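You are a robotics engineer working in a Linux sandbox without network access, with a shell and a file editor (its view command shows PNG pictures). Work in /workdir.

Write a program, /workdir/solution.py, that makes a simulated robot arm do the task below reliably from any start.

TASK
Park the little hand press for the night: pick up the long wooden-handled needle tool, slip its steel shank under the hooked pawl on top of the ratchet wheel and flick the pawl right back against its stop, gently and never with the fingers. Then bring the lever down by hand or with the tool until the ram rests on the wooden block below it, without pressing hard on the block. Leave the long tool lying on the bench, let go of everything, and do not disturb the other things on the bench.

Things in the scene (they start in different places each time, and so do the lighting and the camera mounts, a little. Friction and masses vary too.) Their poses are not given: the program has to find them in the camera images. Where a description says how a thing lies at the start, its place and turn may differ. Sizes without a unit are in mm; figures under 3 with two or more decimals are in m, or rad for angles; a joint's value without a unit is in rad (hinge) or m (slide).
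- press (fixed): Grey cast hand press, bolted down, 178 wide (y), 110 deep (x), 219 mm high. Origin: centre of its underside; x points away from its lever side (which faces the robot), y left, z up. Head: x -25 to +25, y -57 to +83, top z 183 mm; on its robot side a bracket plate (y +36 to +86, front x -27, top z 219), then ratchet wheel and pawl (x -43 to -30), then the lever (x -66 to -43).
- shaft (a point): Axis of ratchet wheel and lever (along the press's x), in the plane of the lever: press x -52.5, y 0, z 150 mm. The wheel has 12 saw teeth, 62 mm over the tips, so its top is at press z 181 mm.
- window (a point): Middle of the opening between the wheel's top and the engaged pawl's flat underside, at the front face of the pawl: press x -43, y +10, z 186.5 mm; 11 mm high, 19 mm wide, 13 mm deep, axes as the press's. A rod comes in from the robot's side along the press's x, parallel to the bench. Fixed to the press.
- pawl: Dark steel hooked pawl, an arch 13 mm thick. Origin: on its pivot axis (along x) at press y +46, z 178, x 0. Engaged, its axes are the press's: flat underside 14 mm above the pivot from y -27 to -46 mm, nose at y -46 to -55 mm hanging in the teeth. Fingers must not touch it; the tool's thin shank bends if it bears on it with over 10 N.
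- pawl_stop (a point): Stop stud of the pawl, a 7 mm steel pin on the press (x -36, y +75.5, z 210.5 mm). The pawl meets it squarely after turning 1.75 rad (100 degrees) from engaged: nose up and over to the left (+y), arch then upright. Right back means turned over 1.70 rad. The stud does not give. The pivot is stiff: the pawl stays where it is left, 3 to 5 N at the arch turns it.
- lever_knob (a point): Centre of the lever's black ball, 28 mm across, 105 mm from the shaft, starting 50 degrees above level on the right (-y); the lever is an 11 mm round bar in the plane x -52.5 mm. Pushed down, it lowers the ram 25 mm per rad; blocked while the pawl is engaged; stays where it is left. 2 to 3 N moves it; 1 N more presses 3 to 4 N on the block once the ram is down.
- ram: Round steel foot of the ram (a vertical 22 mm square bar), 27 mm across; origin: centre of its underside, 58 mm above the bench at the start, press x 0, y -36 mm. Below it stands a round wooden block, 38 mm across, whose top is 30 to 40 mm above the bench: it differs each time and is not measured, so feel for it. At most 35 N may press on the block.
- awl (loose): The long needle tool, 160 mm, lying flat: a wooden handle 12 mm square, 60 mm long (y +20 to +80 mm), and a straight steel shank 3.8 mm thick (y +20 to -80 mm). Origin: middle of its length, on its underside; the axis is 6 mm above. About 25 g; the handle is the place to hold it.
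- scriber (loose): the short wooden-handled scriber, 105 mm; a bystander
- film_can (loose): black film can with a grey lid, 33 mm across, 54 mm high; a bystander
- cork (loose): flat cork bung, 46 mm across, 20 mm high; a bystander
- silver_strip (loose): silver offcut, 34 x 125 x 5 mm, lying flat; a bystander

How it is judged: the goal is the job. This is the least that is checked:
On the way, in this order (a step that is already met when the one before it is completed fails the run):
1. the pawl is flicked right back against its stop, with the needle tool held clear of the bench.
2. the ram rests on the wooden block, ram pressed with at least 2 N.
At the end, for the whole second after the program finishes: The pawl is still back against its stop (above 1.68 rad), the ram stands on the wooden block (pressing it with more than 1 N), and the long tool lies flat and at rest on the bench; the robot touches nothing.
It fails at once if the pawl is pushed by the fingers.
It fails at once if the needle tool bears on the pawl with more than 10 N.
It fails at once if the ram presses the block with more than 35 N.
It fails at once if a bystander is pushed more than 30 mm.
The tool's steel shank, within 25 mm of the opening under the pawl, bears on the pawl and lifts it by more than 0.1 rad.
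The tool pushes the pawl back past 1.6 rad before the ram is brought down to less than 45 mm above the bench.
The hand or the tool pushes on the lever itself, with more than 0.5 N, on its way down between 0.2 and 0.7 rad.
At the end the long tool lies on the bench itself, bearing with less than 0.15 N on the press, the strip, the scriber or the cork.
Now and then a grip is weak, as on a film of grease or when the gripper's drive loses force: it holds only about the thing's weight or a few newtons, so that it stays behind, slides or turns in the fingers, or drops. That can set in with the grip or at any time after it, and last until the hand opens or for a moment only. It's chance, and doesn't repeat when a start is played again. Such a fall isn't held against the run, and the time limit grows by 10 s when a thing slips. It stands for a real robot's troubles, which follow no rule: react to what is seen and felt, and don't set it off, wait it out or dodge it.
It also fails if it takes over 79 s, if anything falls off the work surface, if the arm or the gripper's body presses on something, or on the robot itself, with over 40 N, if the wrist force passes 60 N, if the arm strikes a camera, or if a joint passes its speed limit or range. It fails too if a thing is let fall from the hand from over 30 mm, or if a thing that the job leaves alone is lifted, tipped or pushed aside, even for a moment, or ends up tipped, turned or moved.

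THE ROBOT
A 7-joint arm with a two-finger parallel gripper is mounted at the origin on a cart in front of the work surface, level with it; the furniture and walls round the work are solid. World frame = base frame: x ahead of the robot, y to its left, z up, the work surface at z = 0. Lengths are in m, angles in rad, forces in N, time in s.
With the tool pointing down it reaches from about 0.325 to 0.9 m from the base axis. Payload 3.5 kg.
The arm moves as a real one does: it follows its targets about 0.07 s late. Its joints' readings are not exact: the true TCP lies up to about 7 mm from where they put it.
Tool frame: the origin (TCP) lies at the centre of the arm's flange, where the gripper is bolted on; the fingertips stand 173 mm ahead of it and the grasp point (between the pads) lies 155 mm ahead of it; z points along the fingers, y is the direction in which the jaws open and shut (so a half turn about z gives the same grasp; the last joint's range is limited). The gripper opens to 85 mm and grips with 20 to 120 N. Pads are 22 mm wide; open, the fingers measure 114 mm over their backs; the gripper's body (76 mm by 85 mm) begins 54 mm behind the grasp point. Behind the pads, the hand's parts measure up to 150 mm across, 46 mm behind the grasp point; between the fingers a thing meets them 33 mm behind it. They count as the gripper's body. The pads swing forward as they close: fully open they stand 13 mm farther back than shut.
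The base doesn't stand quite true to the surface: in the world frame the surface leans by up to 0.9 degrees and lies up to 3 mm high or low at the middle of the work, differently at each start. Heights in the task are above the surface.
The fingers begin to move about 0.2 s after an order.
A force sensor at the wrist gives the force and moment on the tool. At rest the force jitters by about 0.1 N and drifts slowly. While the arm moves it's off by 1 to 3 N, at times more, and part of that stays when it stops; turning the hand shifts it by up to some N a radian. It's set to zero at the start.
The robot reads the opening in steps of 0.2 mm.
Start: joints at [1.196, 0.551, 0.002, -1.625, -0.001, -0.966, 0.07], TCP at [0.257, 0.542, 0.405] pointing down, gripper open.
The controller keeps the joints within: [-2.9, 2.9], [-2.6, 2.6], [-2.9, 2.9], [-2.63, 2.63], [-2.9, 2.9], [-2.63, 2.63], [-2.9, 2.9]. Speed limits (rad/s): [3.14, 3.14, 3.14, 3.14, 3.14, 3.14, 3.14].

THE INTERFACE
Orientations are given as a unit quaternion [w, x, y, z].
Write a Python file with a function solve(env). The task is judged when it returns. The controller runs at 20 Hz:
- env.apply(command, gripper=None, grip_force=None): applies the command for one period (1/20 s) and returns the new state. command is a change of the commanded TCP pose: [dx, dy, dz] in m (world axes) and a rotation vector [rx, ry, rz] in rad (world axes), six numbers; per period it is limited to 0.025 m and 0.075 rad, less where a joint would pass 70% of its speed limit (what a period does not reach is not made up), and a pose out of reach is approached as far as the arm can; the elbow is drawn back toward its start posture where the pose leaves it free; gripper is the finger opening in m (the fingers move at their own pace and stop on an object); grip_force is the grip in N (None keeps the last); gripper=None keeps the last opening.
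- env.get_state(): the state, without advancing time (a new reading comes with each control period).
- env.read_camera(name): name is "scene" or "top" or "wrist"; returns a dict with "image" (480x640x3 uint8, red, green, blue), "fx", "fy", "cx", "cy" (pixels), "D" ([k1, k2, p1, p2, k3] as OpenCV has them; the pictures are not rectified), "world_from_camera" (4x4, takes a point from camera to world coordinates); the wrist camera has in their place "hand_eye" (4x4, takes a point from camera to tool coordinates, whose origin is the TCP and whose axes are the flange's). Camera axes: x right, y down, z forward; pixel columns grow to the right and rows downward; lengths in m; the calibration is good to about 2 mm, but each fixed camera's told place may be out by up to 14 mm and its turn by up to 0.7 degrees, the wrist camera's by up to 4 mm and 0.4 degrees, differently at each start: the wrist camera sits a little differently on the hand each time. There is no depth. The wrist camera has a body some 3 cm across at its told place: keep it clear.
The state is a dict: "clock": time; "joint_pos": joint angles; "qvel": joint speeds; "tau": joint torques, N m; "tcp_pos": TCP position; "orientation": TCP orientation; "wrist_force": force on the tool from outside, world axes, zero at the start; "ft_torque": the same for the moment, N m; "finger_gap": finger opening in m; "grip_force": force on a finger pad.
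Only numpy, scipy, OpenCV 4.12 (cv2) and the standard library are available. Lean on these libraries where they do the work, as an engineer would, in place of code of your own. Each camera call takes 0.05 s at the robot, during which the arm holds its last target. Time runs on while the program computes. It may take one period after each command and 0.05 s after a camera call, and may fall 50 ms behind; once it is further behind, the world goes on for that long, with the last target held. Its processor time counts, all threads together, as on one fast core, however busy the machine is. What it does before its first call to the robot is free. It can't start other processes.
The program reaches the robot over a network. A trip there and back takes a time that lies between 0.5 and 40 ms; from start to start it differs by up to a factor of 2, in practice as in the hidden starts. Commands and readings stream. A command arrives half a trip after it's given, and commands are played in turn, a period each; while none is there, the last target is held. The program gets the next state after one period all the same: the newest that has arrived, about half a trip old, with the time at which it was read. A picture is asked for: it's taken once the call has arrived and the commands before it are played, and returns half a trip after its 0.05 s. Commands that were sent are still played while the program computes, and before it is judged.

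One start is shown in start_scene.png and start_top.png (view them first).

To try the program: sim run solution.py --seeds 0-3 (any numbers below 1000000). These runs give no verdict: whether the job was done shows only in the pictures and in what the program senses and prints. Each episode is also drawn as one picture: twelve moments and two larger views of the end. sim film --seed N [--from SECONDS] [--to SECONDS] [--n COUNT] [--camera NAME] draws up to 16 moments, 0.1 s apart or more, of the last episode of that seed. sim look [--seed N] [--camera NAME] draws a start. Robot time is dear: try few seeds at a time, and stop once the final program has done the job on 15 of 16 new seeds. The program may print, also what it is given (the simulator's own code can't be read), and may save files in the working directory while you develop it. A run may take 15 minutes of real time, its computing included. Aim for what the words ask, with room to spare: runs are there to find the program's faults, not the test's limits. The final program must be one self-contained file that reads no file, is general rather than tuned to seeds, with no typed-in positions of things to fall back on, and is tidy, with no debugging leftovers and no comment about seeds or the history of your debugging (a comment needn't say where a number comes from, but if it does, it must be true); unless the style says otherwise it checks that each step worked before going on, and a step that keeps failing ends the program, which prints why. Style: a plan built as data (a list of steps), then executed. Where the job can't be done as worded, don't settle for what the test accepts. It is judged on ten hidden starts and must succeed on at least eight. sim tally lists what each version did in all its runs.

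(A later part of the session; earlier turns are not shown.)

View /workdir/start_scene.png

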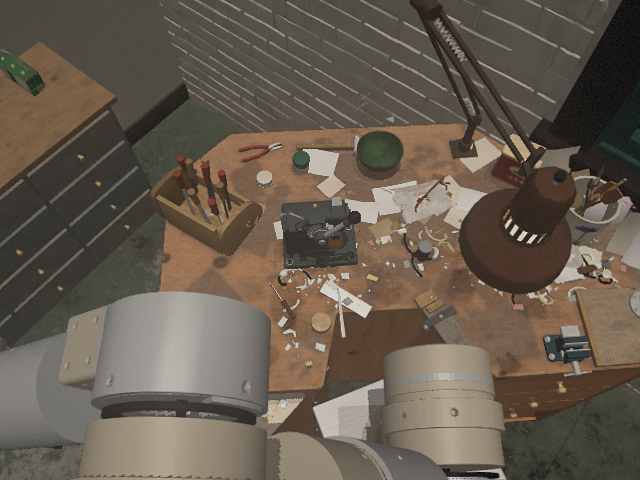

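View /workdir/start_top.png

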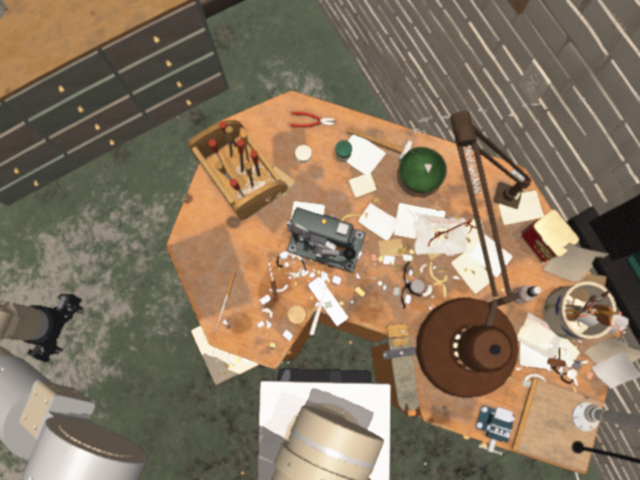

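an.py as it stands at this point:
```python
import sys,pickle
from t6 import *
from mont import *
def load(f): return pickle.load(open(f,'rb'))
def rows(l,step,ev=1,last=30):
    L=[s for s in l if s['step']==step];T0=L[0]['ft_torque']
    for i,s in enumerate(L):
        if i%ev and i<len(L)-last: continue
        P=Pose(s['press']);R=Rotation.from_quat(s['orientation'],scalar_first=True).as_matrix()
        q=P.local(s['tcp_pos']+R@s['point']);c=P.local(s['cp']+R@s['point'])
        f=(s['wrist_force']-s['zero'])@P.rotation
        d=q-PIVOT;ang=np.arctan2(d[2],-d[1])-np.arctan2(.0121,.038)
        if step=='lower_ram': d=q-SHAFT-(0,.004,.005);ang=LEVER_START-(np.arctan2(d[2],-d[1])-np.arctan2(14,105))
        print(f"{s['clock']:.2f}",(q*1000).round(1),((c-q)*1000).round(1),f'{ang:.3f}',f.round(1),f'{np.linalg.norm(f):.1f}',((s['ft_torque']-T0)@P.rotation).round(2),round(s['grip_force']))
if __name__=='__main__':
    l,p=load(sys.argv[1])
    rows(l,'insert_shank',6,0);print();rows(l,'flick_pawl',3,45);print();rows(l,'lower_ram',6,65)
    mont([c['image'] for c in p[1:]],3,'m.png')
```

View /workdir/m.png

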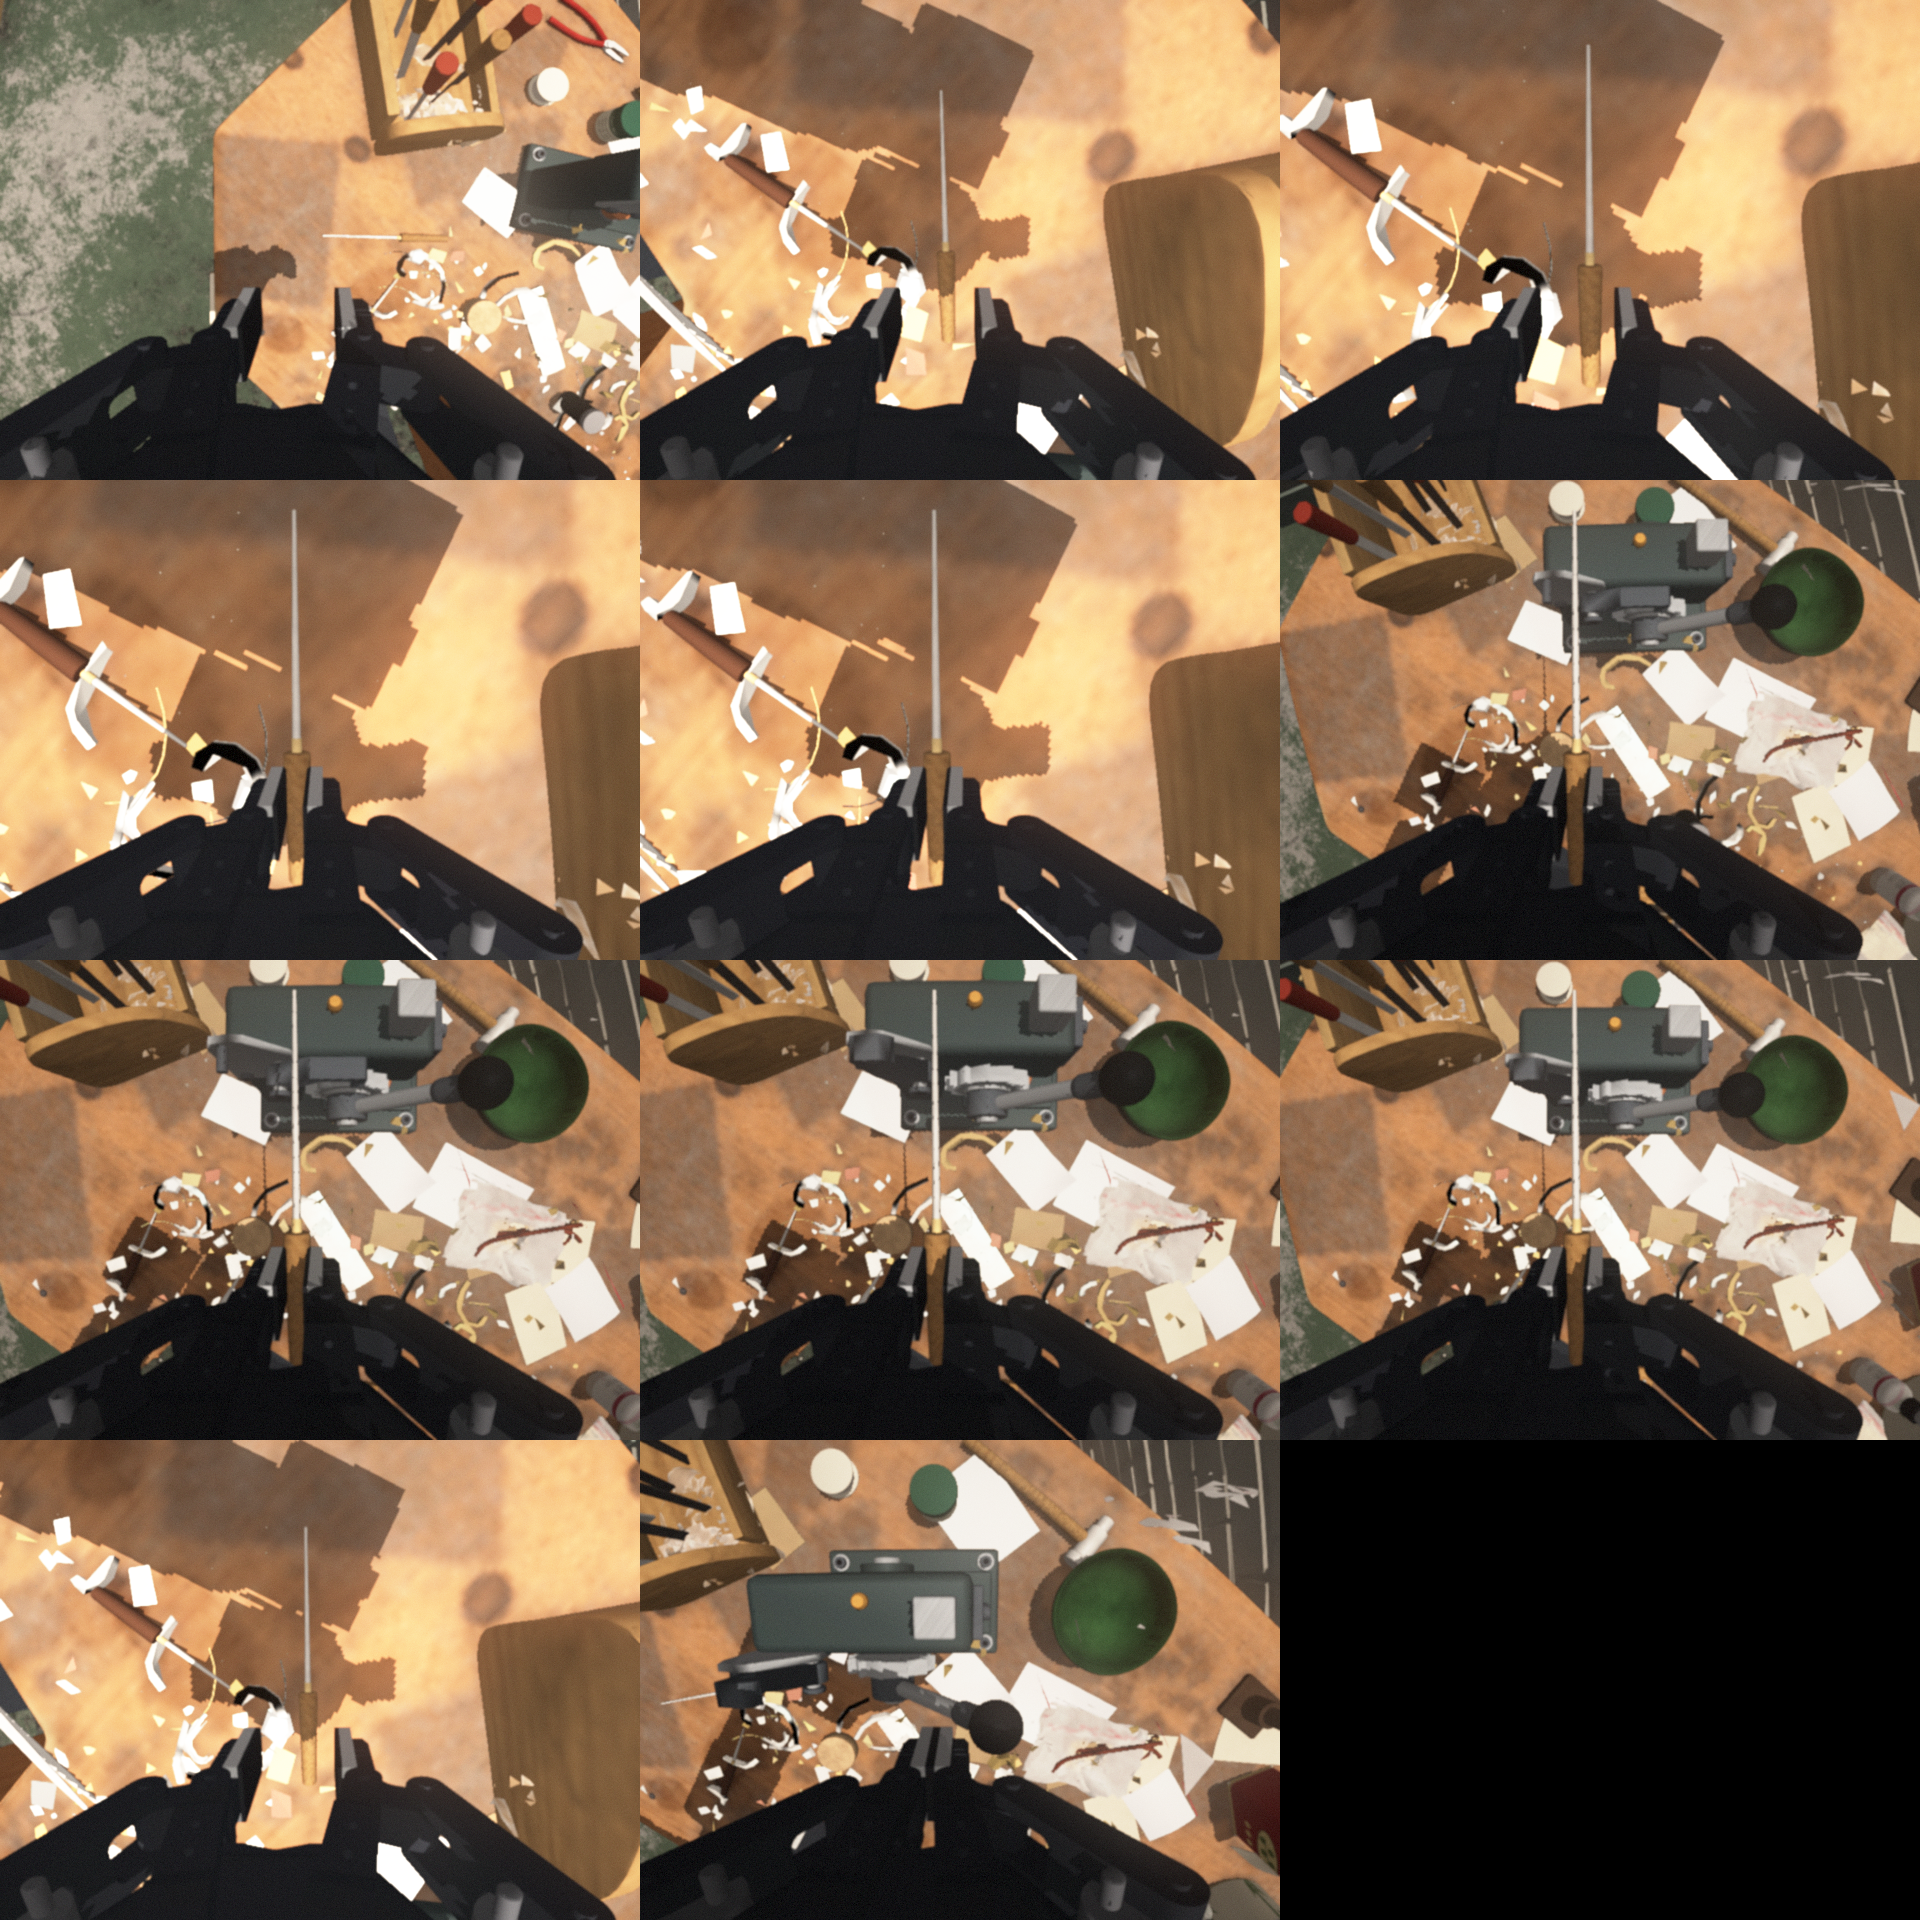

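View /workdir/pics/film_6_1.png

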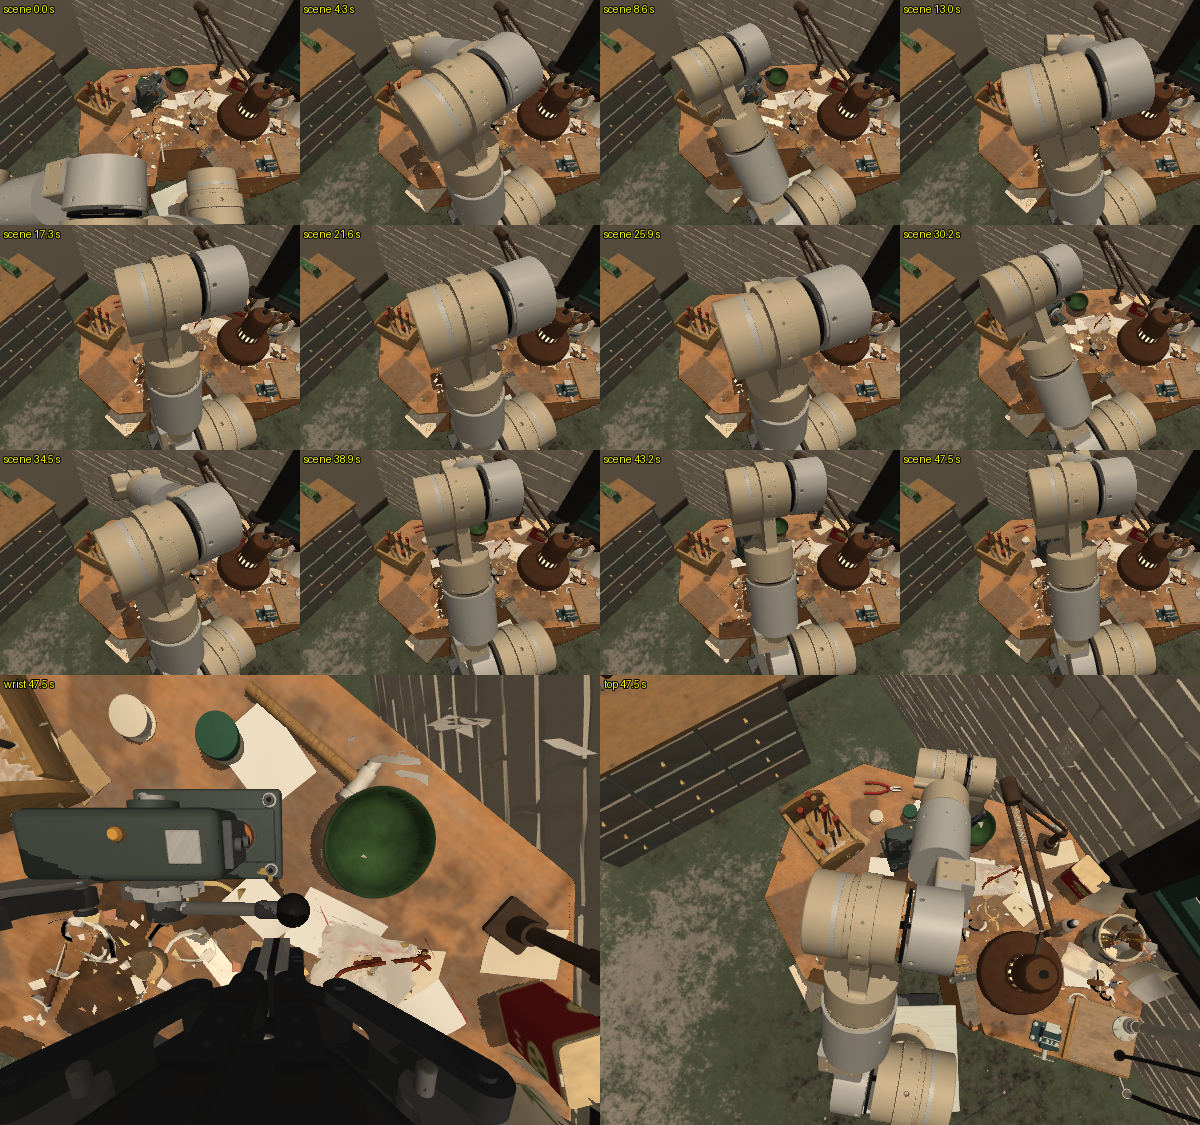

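```bash
cd /workdir; cat > t7.py <<'E'
from an import *
l,p=load('d/run_2247592.pkl');ims=[]
for i,box in ((7,(180,20,380,170)),(8,(180,20,380,170)),(9,(180,20,380,170)),(11,(30,170,230,320))):
    c=p[i];v,_=mk(c);P,s=fit_press(v,Pose(c['press']));print(s,P.values)
    x0,y0,x1,y1=box;im=cv2.resize(np.clip(v.image[y0:y1,x0:x1]*1.7,0,255).astype(np.uint8),None,fx=5,fy=5,interpolation=cv2.INTER_CUBIC)
    a=0 if i==7 else 1.75
    for x in(-43,-30):
      for al,ab in((54.5,21.4),(54.5,0),(20,21.4),(46,14),(27,14),(46,0)):
        u=v.project(P.world(on_pawl(a,x*MM,al*MM,ab*MM)));cv2.circle(im,tuple(((u-(x0,y0)+.5)*5).astype(int).tolist()),3,(255,0,0) if al>50 else (0,255,0),-1)
    ims.append(im)
mont(ims,2,'m.png')
c=p[0];print(c['tag'])
l,p=load('d/p1.pkl');mont([cv2.resize(p[0]['image'][230:430,370:570],None,fx=4,fy=4),cv2.resize(p[1]['image'][130:330,420:620],None,fx=4,fy=4)],2,'m2.png')
E
python3 t7.py
```

View /workdir/m.png

View /workdir/m2.png

```text
0.8560606060606061 [ 0.6291 -0.0454 -0.0023  0.3078  0.0138 -0.0048]
0.8333333333333334 [ 0.6295 -0.045  -0.002   0.3078  0.0131 -0.0043]
0.75 [ 0.6292 -0.0459 -0.0026  0.3091  0.0134 -0.0052]
0.8257575757575758 [ 0.629  -0.046  -0.0016  0.3022  0.0141  0.0012]
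find_press
```

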